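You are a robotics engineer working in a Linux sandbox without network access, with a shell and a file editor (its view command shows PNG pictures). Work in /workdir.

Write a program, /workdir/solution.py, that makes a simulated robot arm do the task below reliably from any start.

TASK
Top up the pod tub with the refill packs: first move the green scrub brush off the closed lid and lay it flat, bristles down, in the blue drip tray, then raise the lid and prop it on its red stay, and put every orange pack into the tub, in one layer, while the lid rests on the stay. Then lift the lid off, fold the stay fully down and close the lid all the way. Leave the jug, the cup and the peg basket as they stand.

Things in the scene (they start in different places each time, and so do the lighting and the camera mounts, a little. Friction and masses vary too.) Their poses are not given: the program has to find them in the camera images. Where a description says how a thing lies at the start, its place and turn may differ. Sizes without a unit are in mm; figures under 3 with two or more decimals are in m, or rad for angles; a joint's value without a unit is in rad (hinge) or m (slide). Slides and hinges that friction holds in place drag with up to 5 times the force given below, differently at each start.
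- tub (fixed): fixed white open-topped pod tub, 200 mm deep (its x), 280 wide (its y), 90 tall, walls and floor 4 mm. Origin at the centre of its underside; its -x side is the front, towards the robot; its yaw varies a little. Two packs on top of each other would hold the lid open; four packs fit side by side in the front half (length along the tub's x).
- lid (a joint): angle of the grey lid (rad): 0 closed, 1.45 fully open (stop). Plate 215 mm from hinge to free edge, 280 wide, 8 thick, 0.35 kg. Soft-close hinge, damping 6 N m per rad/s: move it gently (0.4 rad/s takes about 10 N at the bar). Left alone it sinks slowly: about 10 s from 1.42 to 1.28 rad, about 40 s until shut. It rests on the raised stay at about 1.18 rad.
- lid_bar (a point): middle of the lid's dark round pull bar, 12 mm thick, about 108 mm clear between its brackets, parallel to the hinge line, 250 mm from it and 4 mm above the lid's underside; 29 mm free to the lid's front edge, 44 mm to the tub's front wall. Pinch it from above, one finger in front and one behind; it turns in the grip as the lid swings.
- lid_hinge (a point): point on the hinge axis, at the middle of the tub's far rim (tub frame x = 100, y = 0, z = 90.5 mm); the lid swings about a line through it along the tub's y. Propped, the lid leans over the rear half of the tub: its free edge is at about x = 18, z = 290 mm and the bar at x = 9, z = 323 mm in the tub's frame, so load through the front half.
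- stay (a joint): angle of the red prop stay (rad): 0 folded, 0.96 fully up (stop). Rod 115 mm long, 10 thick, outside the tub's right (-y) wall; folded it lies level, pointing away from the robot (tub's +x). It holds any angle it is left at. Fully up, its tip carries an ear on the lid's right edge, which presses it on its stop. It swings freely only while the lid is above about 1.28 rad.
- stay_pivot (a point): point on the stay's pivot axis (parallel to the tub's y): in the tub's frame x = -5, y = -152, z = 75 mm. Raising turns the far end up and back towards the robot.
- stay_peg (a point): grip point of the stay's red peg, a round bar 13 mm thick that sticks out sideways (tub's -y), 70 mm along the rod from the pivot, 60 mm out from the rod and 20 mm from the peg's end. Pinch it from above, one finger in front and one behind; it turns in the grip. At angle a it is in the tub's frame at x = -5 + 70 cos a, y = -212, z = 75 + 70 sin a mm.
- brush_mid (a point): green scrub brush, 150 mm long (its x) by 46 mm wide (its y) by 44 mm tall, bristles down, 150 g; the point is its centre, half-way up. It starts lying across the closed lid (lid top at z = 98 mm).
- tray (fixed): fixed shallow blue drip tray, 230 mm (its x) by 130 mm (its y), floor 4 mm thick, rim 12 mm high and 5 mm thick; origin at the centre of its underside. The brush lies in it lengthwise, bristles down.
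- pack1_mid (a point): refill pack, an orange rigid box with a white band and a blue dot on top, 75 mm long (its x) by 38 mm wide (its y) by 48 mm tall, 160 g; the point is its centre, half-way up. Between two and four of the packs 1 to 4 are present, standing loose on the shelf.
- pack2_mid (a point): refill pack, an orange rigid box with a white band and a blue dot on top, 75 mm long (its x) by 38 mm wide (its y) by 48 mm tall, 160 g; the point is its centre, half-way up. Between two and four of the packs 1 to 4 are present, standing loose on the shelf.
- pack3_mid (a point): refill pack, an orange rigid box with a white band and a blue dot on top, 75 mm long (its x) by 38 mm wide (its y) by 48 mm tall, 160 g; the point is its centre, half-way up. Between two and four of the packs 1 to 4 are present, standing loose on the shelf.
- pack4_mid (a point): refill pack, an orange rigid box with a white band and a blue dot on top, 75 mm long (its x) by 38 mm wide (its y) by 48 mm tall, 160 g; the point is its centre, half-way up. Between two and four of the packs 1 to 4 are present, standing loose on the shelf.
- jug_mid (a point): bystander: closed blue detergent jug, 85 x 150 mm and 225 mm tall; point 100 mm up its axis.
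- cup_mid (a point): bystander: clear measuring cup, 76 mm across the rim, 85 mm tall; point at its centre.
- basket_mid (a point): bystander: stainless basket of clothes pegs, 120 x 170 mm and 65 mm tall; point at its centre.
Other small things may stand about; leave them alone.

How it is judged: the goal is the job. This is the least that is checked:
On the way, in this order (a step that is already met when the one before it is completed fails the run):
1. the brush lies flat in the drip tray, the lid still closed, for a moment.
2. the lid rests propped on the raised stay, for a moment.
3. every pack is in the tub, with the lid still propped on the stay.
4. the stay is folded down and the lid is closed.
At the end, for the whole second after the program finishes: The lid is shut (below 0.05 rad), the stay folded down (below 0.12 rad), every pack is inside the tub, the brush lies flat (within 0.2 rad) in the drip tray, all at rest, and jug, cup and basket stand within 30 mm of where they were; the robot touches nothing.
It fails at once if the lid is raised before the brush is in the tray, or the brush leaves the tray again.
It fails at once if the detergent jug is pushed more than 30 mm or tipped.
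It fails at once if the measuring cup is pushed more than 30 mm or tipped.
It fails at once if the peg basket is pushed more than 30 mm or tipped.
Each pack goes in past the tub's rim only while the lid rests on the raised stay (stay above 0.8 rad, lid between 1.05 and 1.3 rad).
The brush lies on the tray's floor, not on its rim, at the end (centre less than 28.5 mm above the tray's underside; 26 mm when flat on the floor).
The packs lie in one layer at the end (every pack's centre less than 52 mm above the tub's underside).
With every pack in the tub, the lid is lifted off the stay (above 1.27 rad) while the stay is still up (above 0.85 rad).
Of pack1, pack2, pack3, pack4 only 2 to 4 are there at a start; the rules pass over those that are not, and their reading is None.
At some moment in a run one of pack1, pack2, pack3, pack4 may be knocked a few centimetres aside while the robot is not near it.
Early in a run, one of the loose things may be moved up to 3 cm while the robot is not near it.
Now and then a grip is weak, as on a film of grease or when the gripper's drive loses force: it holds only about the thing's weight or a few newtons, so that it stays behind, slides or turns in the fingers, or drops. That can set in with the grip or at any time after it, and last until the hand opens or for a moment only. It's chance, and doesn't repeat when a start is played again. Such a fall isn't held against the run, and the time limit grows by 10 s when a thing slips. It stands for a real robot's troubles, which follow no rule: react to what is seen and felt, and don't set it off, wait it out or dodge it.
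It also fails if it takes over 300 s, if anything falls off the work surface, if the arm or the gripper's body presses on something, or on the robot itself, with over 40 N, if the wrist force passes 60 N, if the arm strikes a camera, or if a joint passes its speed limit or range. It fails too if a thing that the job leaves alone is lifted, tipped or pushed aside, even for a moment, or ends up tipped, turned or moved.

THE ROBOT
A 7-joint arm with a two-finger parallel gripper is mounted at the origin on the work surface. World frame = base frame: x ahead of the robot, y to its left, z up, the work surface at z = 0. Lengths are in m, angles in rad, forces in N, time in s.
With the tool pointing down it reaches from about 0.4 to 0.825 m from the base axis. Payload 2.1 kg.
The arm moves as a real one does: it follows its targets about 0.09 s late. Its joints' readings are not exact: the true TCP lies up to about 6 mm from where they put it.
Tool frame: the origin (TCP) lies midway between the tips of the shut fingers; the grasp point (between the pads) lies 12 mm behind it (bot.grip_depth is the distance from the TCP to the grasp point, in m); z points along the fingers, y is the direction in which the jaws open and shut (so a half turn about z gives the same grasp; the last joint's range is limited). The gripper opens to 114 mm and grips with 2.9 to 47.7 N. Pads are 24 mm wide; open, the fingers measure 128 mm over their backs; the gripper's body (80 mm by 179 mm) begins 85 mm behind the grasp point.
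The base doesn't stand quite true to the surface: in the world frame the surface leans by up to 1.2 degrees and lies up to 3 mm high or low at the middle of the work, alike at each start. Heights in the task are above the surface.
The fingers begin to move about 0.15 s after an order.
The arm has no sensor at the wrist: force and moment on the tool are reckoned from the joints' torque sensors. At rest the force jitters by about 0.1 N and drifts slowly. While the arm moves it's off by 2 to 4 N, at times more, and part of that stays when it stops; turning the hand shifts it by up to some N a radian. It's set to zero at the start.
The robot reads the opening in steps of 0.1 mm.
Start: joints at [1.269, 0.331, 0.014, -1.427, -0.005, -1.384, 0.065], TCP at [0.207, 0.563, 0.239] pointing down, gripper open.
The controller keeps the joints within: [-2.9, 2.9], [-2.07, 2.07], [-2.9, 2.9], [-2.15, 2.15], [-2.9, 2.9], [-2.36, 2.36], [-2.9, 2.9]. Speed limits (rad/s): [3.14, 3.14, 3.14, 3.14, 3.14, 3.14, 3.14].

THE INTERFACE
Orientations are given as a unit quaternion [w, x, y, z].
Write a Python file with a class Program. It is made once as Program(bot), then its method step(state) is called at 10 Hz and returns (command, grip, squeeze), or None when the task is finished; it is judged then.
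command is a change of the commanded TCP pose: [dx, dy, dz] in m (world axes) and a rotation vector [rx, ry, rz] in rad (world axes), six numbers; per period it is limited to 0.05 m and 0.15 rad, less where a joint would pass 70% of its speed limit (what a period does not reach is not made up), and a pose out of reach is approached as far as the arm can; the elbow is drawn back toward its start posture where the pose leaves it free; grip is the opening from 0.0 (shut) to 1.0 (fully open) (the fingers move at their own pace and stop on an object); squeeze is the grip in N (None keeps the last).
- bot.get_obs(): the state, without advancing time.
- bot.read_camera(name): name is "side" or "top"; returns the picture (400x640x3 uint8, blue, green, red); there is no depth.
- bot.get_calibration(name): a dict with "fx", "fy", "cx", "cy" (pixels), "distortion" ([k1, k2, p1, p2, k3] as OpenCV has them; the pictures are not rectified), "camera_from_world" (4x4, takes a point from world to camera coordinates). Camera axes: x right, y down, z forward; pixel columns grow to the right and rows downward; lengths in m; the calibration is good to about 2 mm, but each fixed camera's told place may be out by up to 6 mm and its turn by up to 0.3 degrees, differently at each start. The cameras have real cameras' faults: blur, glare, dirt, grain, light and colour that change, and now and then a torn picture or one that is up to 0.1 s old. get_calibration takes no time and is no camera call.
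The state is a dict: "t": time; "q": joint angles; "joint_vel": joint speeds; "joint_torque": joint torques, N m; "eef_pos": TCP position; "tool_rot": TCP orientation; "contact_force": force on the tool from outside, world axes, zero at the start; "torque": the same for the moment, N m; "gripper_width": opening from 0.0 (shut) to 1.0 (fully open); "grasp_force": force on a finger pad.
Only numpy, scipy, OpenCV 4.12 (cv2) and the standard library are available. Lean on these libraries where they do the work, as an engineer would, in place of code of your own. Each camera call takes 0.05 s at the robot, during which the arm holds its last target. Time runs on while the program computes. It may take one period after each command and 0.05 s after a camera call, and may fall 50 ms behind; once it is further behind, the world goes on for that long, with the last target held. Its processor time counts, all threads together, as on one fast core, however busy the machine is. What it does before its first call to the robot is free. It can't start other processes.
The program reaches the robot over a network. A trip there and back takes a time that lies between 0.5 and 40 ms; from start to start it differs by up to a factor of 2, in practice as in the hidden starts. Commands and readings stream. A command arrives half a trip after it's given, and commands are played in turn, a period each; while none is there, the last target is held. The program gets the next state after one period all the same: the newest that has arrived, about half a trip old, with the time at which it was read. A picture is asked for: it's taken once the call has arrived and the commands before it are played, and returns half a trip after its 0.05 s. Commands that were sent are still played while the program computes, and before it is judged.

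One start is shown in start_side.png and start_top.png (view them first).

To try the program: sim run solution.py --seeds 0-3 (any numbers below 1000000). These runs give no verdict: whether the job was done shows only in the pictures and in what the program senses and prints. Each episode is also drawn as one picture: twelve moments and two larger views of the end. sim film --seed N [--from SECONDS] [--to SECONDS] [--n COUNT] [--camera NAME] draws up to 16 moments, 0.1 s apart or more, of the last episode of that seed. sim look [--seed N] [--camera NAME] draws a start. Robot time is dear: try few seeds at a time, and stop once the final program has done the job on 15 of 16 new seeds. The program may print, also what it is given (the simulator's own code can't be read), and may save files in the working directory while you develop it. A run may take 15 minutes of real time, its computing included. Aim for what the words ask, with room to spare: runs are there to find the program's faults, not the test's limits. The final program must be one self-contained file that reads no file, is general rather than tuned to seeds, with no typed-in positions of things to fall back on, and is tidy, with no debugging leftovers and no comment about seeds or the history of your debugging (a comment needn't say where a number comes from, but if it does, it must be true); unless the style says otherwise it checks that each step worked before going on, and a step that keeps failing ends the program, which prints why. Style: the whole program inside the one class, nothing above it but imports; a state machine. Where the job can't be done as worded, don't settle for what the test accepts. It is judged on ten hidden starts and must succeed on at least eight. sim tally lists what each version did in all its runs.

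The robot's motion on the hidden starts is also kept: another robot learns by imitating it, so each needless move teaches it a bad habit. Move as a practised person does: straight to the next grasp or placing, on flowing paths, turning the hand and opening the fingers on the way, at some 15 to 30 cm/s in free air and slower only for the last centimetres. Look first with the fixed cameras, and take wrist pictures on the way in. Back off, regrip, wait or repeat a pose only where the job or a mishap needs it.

View /workdir/start_side.png

View /workdir/start_top.png

```bash
cd /workdir; ls -la; sim --help; sim run --help; sim look --help; sim film --help; nproc; python3 -c "import cv2,scipy,numpy;print(cv2.__version__,scipy.__version__,numpy.__version__)"
```

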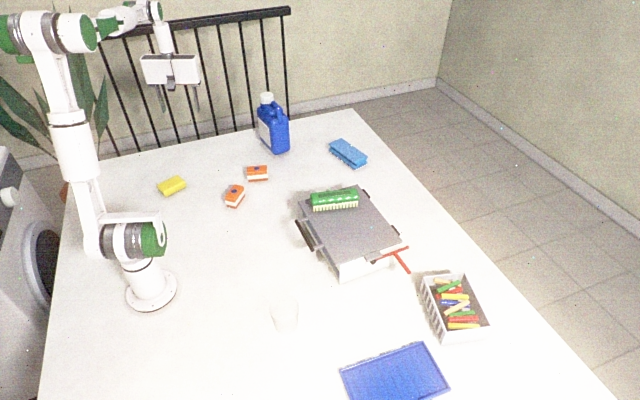

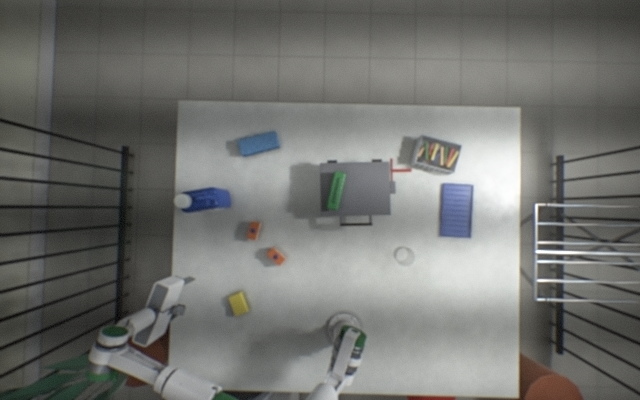

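```text
total 720
drwxr-xr-x  3 agent agent   4096 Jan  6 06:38 .
drwxr-xr-x 23 root  root    4096 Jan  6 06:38 ..
drwxr-xr-x  2 agent agent   4096 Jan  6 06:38 pics
-rw-r--r--  1 agent agent 394453 Jan  1  1970 start_side.png
-rw-r--r--  1 agent agent 325330 Jan  1  1970 start_top.png
usage: sim [-h] {run,look,film,tally} ...

positional arguments:
  {run,look,film,tally}

options:
  -h, --help            show this help message and exit
usage: sim run [-h] [--seeds SEEDS] [--film] program

positional arguments:
  program

options:
  -h, --help     show this help message and exit
  --seeds SEEDS
  --film
usage: sim look [-h] [--seed SEED] [--camera CAMERA]

options:
  -h, --help       show this help message and exit
  --seed SEED
  --camera CAMERA
usage: sim film [-h] [--seed SEED] [--from START] [--to STOP] [--n N]
                [--camera CAMERA]

options:
  -h, --help       show this help message and exit
  --seed SEED
  --from START
  --to STOP
  --n N
  --camera CAMERA
4
4.12.0 1.16.1 2.3.5
```

```bash
cd /workdir; sim tally; sim look --seed 1; sim look --seed 2 --camera top; ls -la pics . ; python3 -c "
import cv2
im=cv2.imread('start_top.png');cv2.imwrite('/tmp/a.png',cv2.resize(im[90:330,160:540],None,fx=4,fy=4,interpolation=cv2.INTER_CUBIC))
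im=cv2.imread('start_side.png');cv2.imwrite('/tmp/b.png',cv2.resize(im[120:400,140:520],None,fx=4,fy=4,interpolation=cv2.INTER_CUBIC))"
```

View /tmp/a.png

View /tmp/b.png

```text
no runs yet
picture: /workdir/pics/look_1.png
picture: /workdir/pics/look_2.png
.:
total 720
drwxr-xr-x  3 agent agent   4096 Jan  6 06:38 .
drwxr-xr-x 23 root  root    4096 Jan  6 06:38 ..
drwxr-xr-x  2 agent agent   4096 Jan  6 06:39 pics
-rw-r--r--  1 agent agent 394453 Jan  1  1970 start_side.png
-rw-r--r--  1 agent agent 325330 Jan  1  1970 start_top.png

pics:
total 636
drwxr-xr-x 2 agent agent   4096 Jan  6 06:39 .
drwxr-xr-x 3 agent agent   4096 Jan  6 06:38 ..
-rw-r--r-- 1 agent agent 292940 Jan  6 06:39 look_1.png
-rw-r--r-- 1 agent agent 346131 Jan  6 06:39 look_2.png
```

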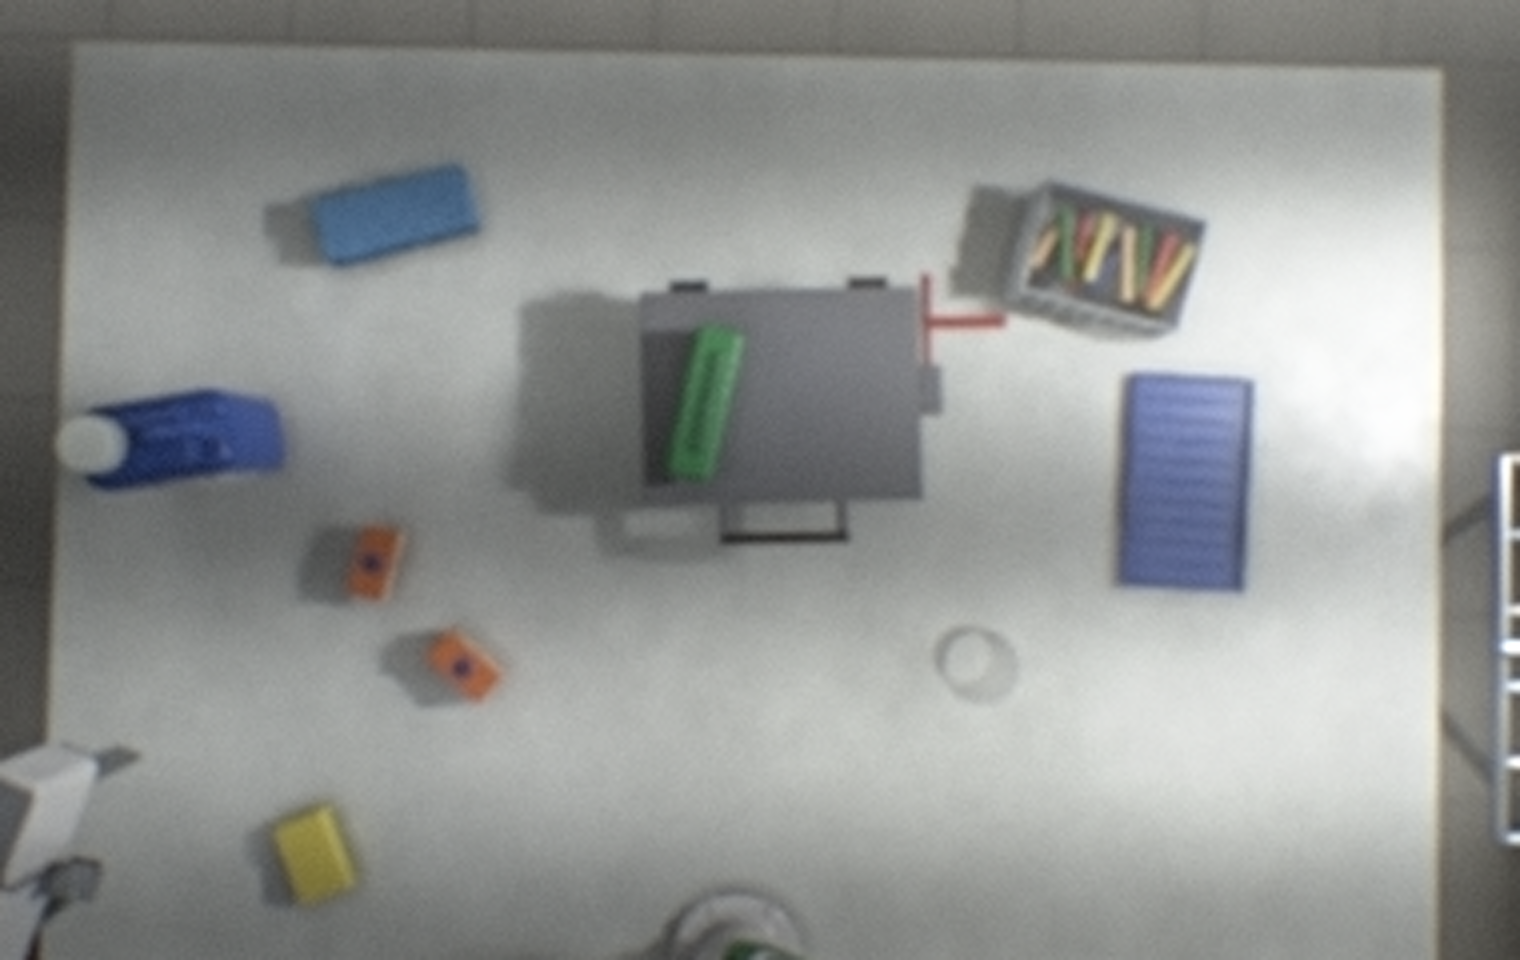

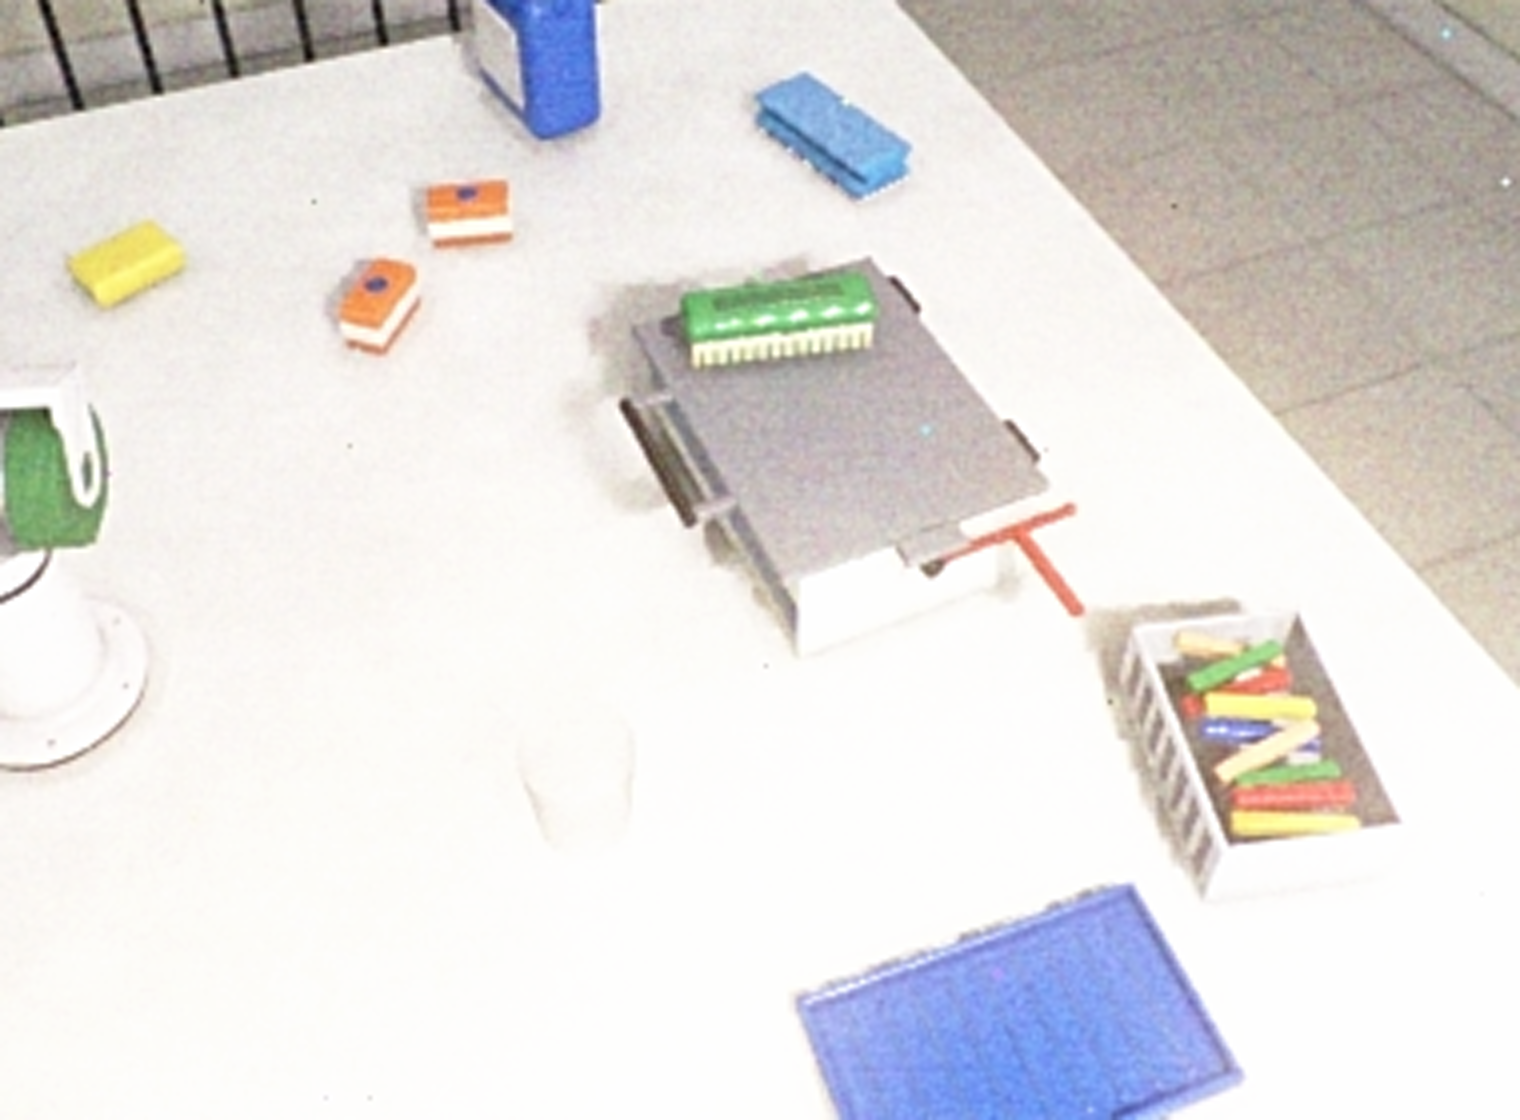

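```bash
cd /workdir; mkdir -p data; cat > capture.py <<'E'
import numpy as np, pickle, os, time
class Program:
    def __init__(s,bot):
        s.bot=bot
    def step(s,st):
        d={'st':st,'cal':{n:s.bot.get_calibration(n) for n in('side','top')},'img':{n:[] for n in('side','top')}}
        for i in range(3):
            for n in('side','top'): d['img'][n].append(s.bot.read_camera(n))
        k=len([f for f in os.listdir('data') if f.startswith('cap')])
        nm='data/cap_%d.pkl'%(time.time()*1000)
        pickle.dump(d,open(nm,'wb'))
        print(nm)
        if k==0: print(st,d['cal'],s.bot.grip_depth,[a for a in dir(s.bot) if a[0]!='_'])
        return None
E
time sim run capture.py --seeds 0-11; ls data pics
```

```text
seed 0: ran (1.72 s)
  peaks (forces smoothed over 0.04 s; joint_speed as a share of its limit): {'wrist_N': 0.41, 'joint_speed': 0.01}
  printed:
    data/cap_1799217595408.pkl
seed 1: ran (1.71 s)
  peaks (forces smoothed over 0.04 s; joint_speed as a share of its limit): {'wrist_N': 0.41, 'joint_speed': 0.01}
  printed:
    data/cap_1799217593341.pkl
seed 2: ran (1.76 s)
  peaks (forces smoothed over 0.04 s; joint_speed as a share of its limit): {'wrist_N': 0.41, 'joint_speed': 0.01}
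  printed:
    data/cap_1799217592830.pkl
    {'t': 0.0, 'q': array([ 1.26796060e+00,  3.30633960e-01,  1.71903633e-02, -1.43149951e+00,
           -1.66694700e-04, -1.38021476e+00,  6.42272500e-02]), 'joint_vel': array([-4.08853386e-04,  2.49835790e-04, -5.44130761e-05, -7.22052913e-04,
           -1.07987819e-03,  3.64450153e-03, -1.58451881e-03]), 'joint_torque': array([ 3.88552628e-01, -2.42430712e+01, -5.89072824e-01,  1.00699048e+01,
           -3.33058850e-01, -1.90392104e-02,  1.66836281e-02]), 'eef_pos': array([0.20474504, 0.56342106, 0.23635997]), 'tool_rot': array([-0.00189412,  0.81963739,  0.57287615, -0.0019682 ]), 'contact_force': array([0., 0., 0.]), 'torque': array([ 0.00056778,  0.00296214, -0.00161329]), 'grasp_force': 0.0, 'gripper_width': 0.9996300863131936} {'side': {'fx': 391.42, 'fy': 390.97, 'cx': 319.06, 'cy': 198.53, 'distortion': array([-0.05472,  0.0615 ,  0.0004 ,  0.00075, -0.02051]), 'camera_from_world': array([[ 0.9201876 , -0.39089206,  0.02140513, -0.51448911],
           [-0.25305229, -0.63564101, -0.72933191,  0.25272279],
           [ 0.29869603,  0.66570557, -0.68382511,  1.11461638],
           [ 0.        ,  0.        ,  0.        ,  1.        ]])}, 'top': {'fx': 290.0888888888889, 'fy': 290.0888888888889, 'cx': 326.87777777777774, 'cy': 200.47777777777776, 'distortion': array([0., 0., 0., 0., 0.]), 'camera_from_world': array([[ 0.01427464, -0.99965516,  0.02204069,  0.05208349],
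           [-0.99654778, -0.01602632, -0.08145966,  0.57733653],
           [ 0.0817848 , -0.02080179, -0.9964329 ,  1.21644696],
           [ 0.        ,  0.        ,  0.        ,  1.        ]])}} 0.0115 ['PlanningError', 'get_calibration', 'get_obs', 'grip_depth', 'read_camera']
seed 3: ran (1.72 s)
  peaks (forces smoothed over 0.04 s; joint_speed as a share of its limit): {'wrist_N': 0.41, 'joint_speed': 0.01}
  printed:
    data/cap_1799217595165.pkl
seed 4: ran (1.8 s)
  peaks (forces smoothed over 0.04 s; joint_speed as a share of its limit): {'wrist_N': 0.41, 'joint_speed': 0.01}
  printed:
    data/cap_1799217604921.pkl
seed 5: ran (1.71 s)
  peaks (forces smoothed over 0.04 s; joint_speed as a share of its limit): {'wrist_N': 0.41, 'joint_speed': 0.01}
  printed:
    data/cap_1799217603917.pkl
seed 6: ran (1.72 s)
  peaks (forces smoothed over 0.04 s; joint_speed as a share of its limit): {'wrist_N': 0.41, 'joint_speed': 0.01}
  printed:
    data/cap_1799217605747.pkl
seed 7: ran (1.74 s)
  peaks (forces smoothed over 0.04 s; joint_speed as a share of its limit): {'wrist_N': 0.41, 'joint_speed': 0.01}
  printed:
    data/cap_1799217606609.pkl
seed 8: ran (1.72 s)
  peaks (forces smoothed over 0.04 s; joint_speed as a share of its limit): {'wrist_N': 0.41, 'joint_speed': 0.01}
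  printed:
    data/cap_1799217616085.pkl
seed 9: ran (1.71 s)
  peaks (forces smoothed over 0.04 s; joint_speed as a share of its limit): {'wrist_N': 0.41, 'joint_speed': 0.01}
  printed:
    data/cap_1799217617677.pkl
seed 10: ran (1.76 s)
  peaks (forces smoothed over 0.04 s; joint_speed as a share of its limit): {'wrist_N': 0.41, 'joint_speed': 0.01}
  printed:
    data/cap_1799217618852.pkl
seed 11: ran (1.72 s)
  peaks (forces smoothed over 0.04 s; joint_speed as a share of its limit): {'wrist_N': 0.41, 'joint_speed': 0.01}
  printed:
    data/cap_1799217620039.pkl
12 run
data:
cap_1799217592830.pkl
cap_1799217593341.pkl
cap_1799217595165.pkl
cap_1799217595408.pkl
cap_1799217603917.pkl
cap_1799217604921.pkl
cap_1799217605747.pkl
cap_1799217606609.pkl
cap_1799217616085.pkl
cap_1799217617677.pkl
cap_1799217618852.pkl
cap_1799217620039.pkl

pics:
look_1.png
look_2.png

real	0m40.895s
user	0m0.041s
sys	0m0.024s
```

```bash
cd /workdir/data; i=0; for n in 595408 593341 592830 595165 604921 603917 605747 606609 616085 617677 618852 620039; do mv cap_1799217$n.pkl s$i.pkl; i=$((i+1)); done; cd ..; python3 -c "
import pickle,cv2,numpy as np
D=[pickle.load(open('data/s%d.pkl'%i,'rb')) for i in range(12)]
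for n,sl in(('top',np.s_[70:370,130:560]),('side',np.s_[70:400,110:560])):
  ims=[d['img'][n][0][sl] for d in D]
  cv2.imwrite('/tmp/%s.png'%n,np.vstack([np.hstack(ims[i*4:i*4+4]) for i in range(3)]))
  for d in D:
    T=np.linalg.inv(d['cal'][n]['camera_from_world']);print(n,T[:3,3].round(3),T[:3,2].round(3),d['cal'][n]['fx'])
"
```

View /tmp/top.png

View /tmp/side.png

```text
top [0.482 0.059 1.232] [ 0.076  0.001 -0.997] 290.0888888888889
top [0.464 0.07  1.252] [ 0.086  0.005 -0.996] 290.0888888888889
top [0.475 0.087 1.258] [ 0.082 -0.021 -0.996] 290.0888888888889
top [0.488 0.07  1.259] [ 0.052  0.014 -0.999] 290.0888888888889
top [0.465 0.057 1.256] [ 0.09   0.02  -0.996] 290.0888888888889
top [0.474 0.082 1.244] [ 0.071 -0.015 -0.997] 290.0888888888889
top [0.501 0.056 1.246] [ 0.06   0.002 -0.998] 290.0888888888889
top [0.461 0.06  1.236] [ 0.089  0.02  -0.996] 290.0888888888889
top [0.496 0.078 1.249] [ 0.059 -0.021 -0.998] 290.0888888888889
top [0.474 0.069 1.257] [ 0.086 -0.001 -0.996] 290.0888888888889
top [0.5   0.06  1.263] [ 0.037 -0.002 -0.999] 290.0888888888889
top [0.471 0.062 1.263] [ 0.079  0.017 -0.997] 290.0888888888889
side [ 0.209 -0.801  0.921] [ 0.289  0.691 -0.663] 391.42
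side [ 0.208 -0.786  0.936] [ 0.286  0.684 -0.672] 391.42
side [ 0.204 -0.782  0.958] [ 0.299  0.666 -0.684] 391.42
side [ 0.189 -0.777  0.922] [ 0.301  0.68  -0.668] 391.42
side [ 0.224 -0.814  0.95 ] [ 0.253  0.693 -0.675] 391.42
side [ 0.191 -0.79   0.941] [ 0.295  0.689 -0.661] 391.42
side [ 0.209 -0.8    0.935] [ 0.281  0.695 -0.662] 391.42
side [ 0.19  -0.805  0.942] [ 0.278  0.689 -0.67 ] 391.42
side [ 0.223 -0.799  0.96 ] [ 0.273  0.686 -0.674] 391.42
side [ 0.222 -0.784  0.944] [ 0.28   0.684 -0.673] 391.42
side [ 0.226 -0.782  0.961] [ 0.276  0.679 -0.68 ] 391.42
side [ 0.215 -0.803  0.964] [ 0.256  0.691 -0.676] 391.42
```

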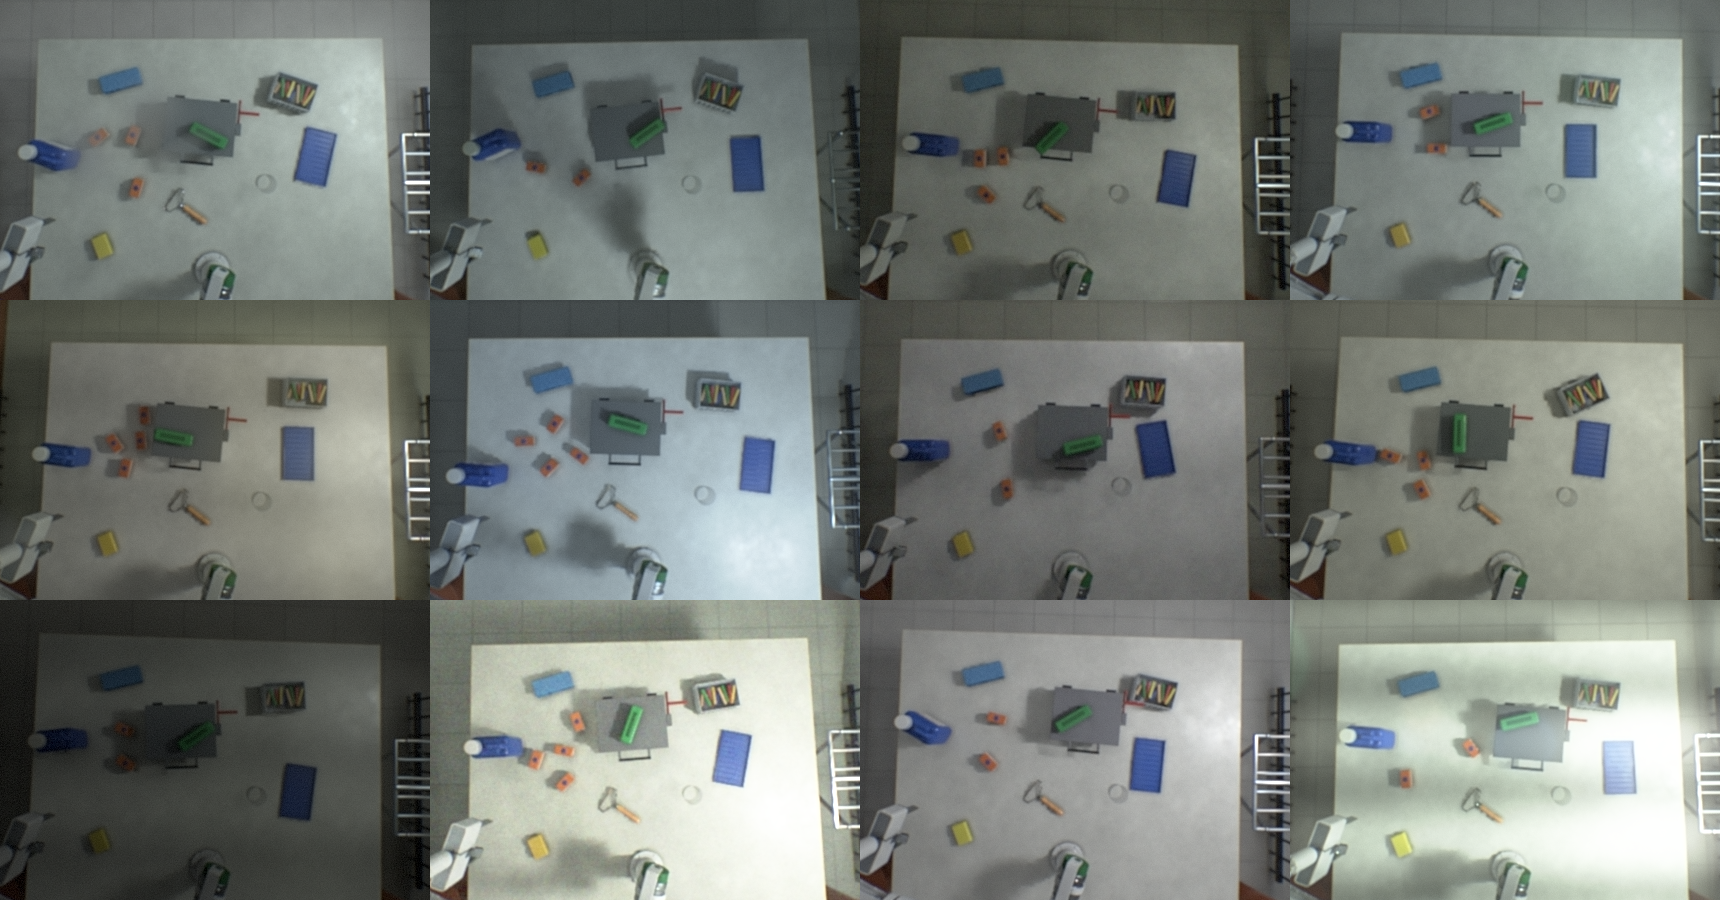

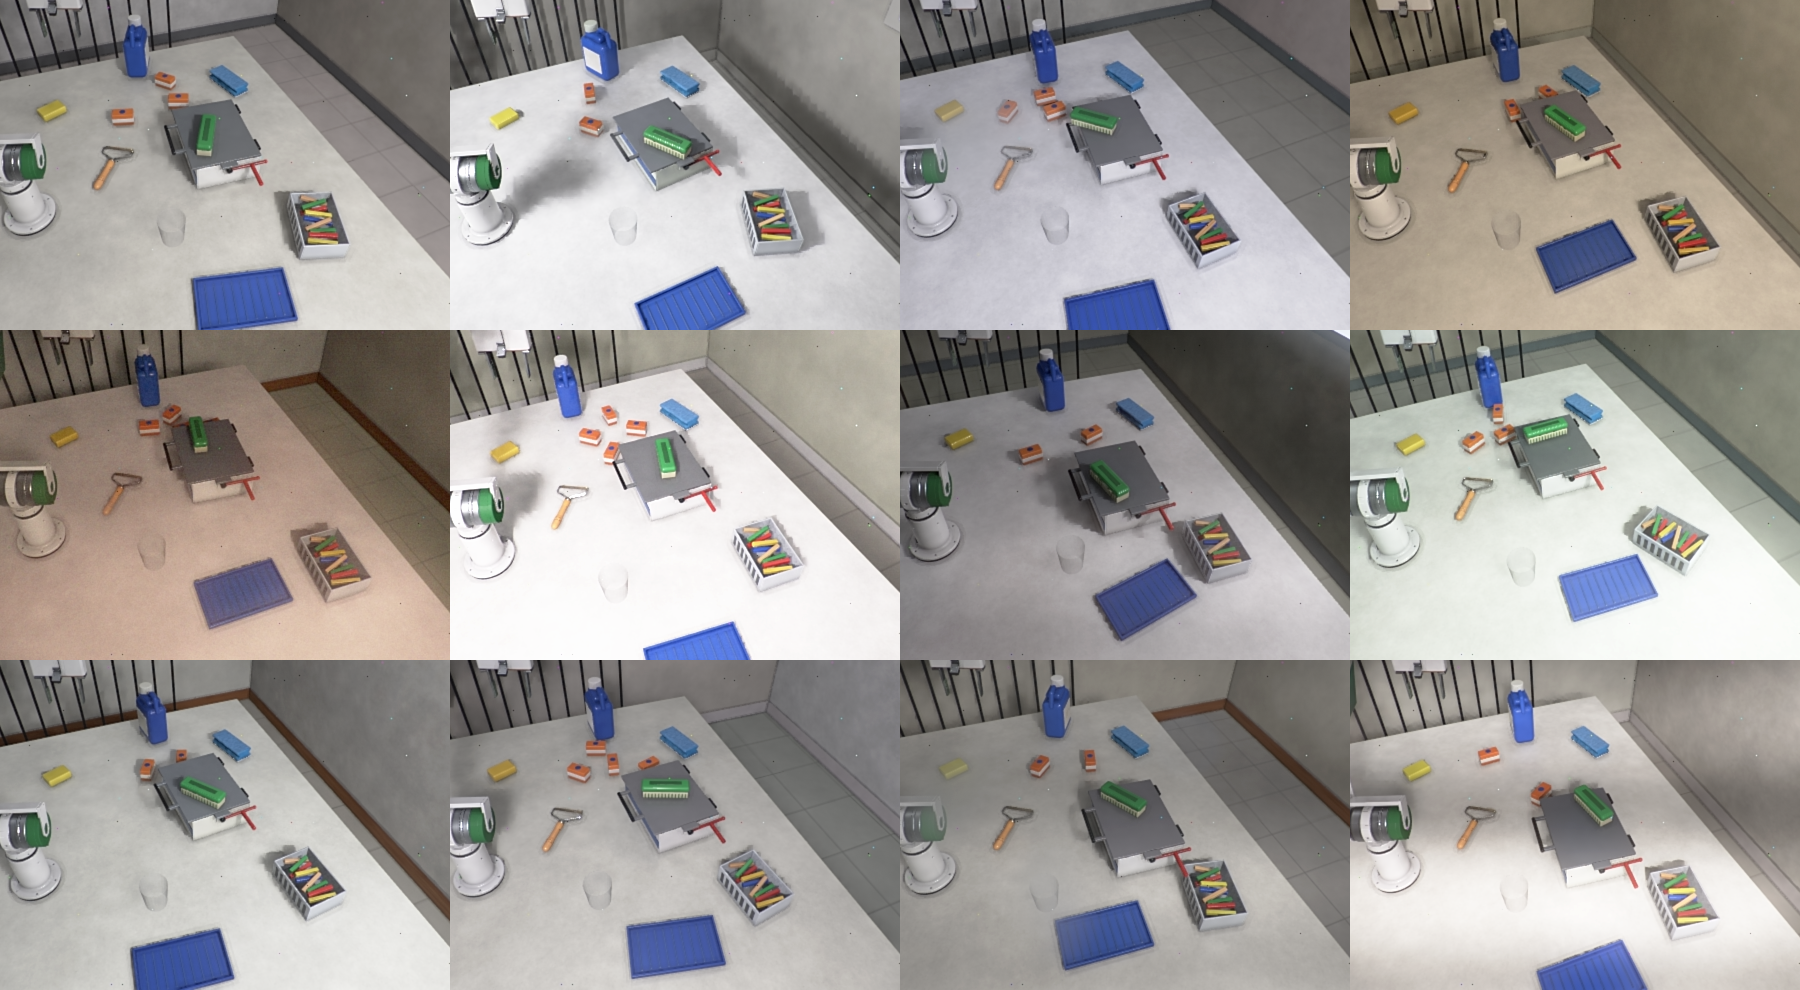

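```bash
cd /workdir; cat > util.py <<'E'
import pickle,cv2,numpy as np
def load(i): return pickle.load(open('/workdir/data/s%d.pkl'%i,'rb'))
def proj(c,P):
    T=np.array(c['camera_from_world']);p=P@T[:3,:3].T+T[:3,3];x=p[...,0]/p[...,2];y=p[...,1]/p[...,2]
    k1,k2,p1,p2,k3=c['distortion'];r=x*x+y*y;f=1+r*(k1+r*(k2+r*k3))
    return np.stack([c['fx']*(x*f+2*p1*x*y+p2*(r+2*x*x))+c['cx'],c['fy']*(y*f+p1*(r+2*y*y)+2*p2*x*y)+c['cy']],-1)
def rect(im,c,z,x0,x1,y0,y1,res):
    X,Y=np.meshgrid(np.arange(x1,x0,-res),np.arange(y1,y0,-res),indexing='ij')
    uv=proj(c,np.stack([X,Y,0*X+z],-1)).astype(np.float32)
    return cv2.remap(im,uv[...,0],uv[...,1],cv2.INTER_CUBIC)
def gain(im): return np.clip(im*(220/np.percentile(im,92)),0,255).astype(np.uint8)
E
python3 -c "
from util import *
rows=[]
for i in (4,10,2):
  d=load(i);r=[]
  for n in('top','side'):
    im=np.mean(d['img'][n],0).astype(np.float32)
    r.append(gain(rect(im,d['cal'][n],.095,.35,.8,-.4,.5,.001)))
  rows.append(np.hstack(r))
cv2.imwrite('/tmp/a.png',np.vstack(rows))
"
```

View /tmp/a.png

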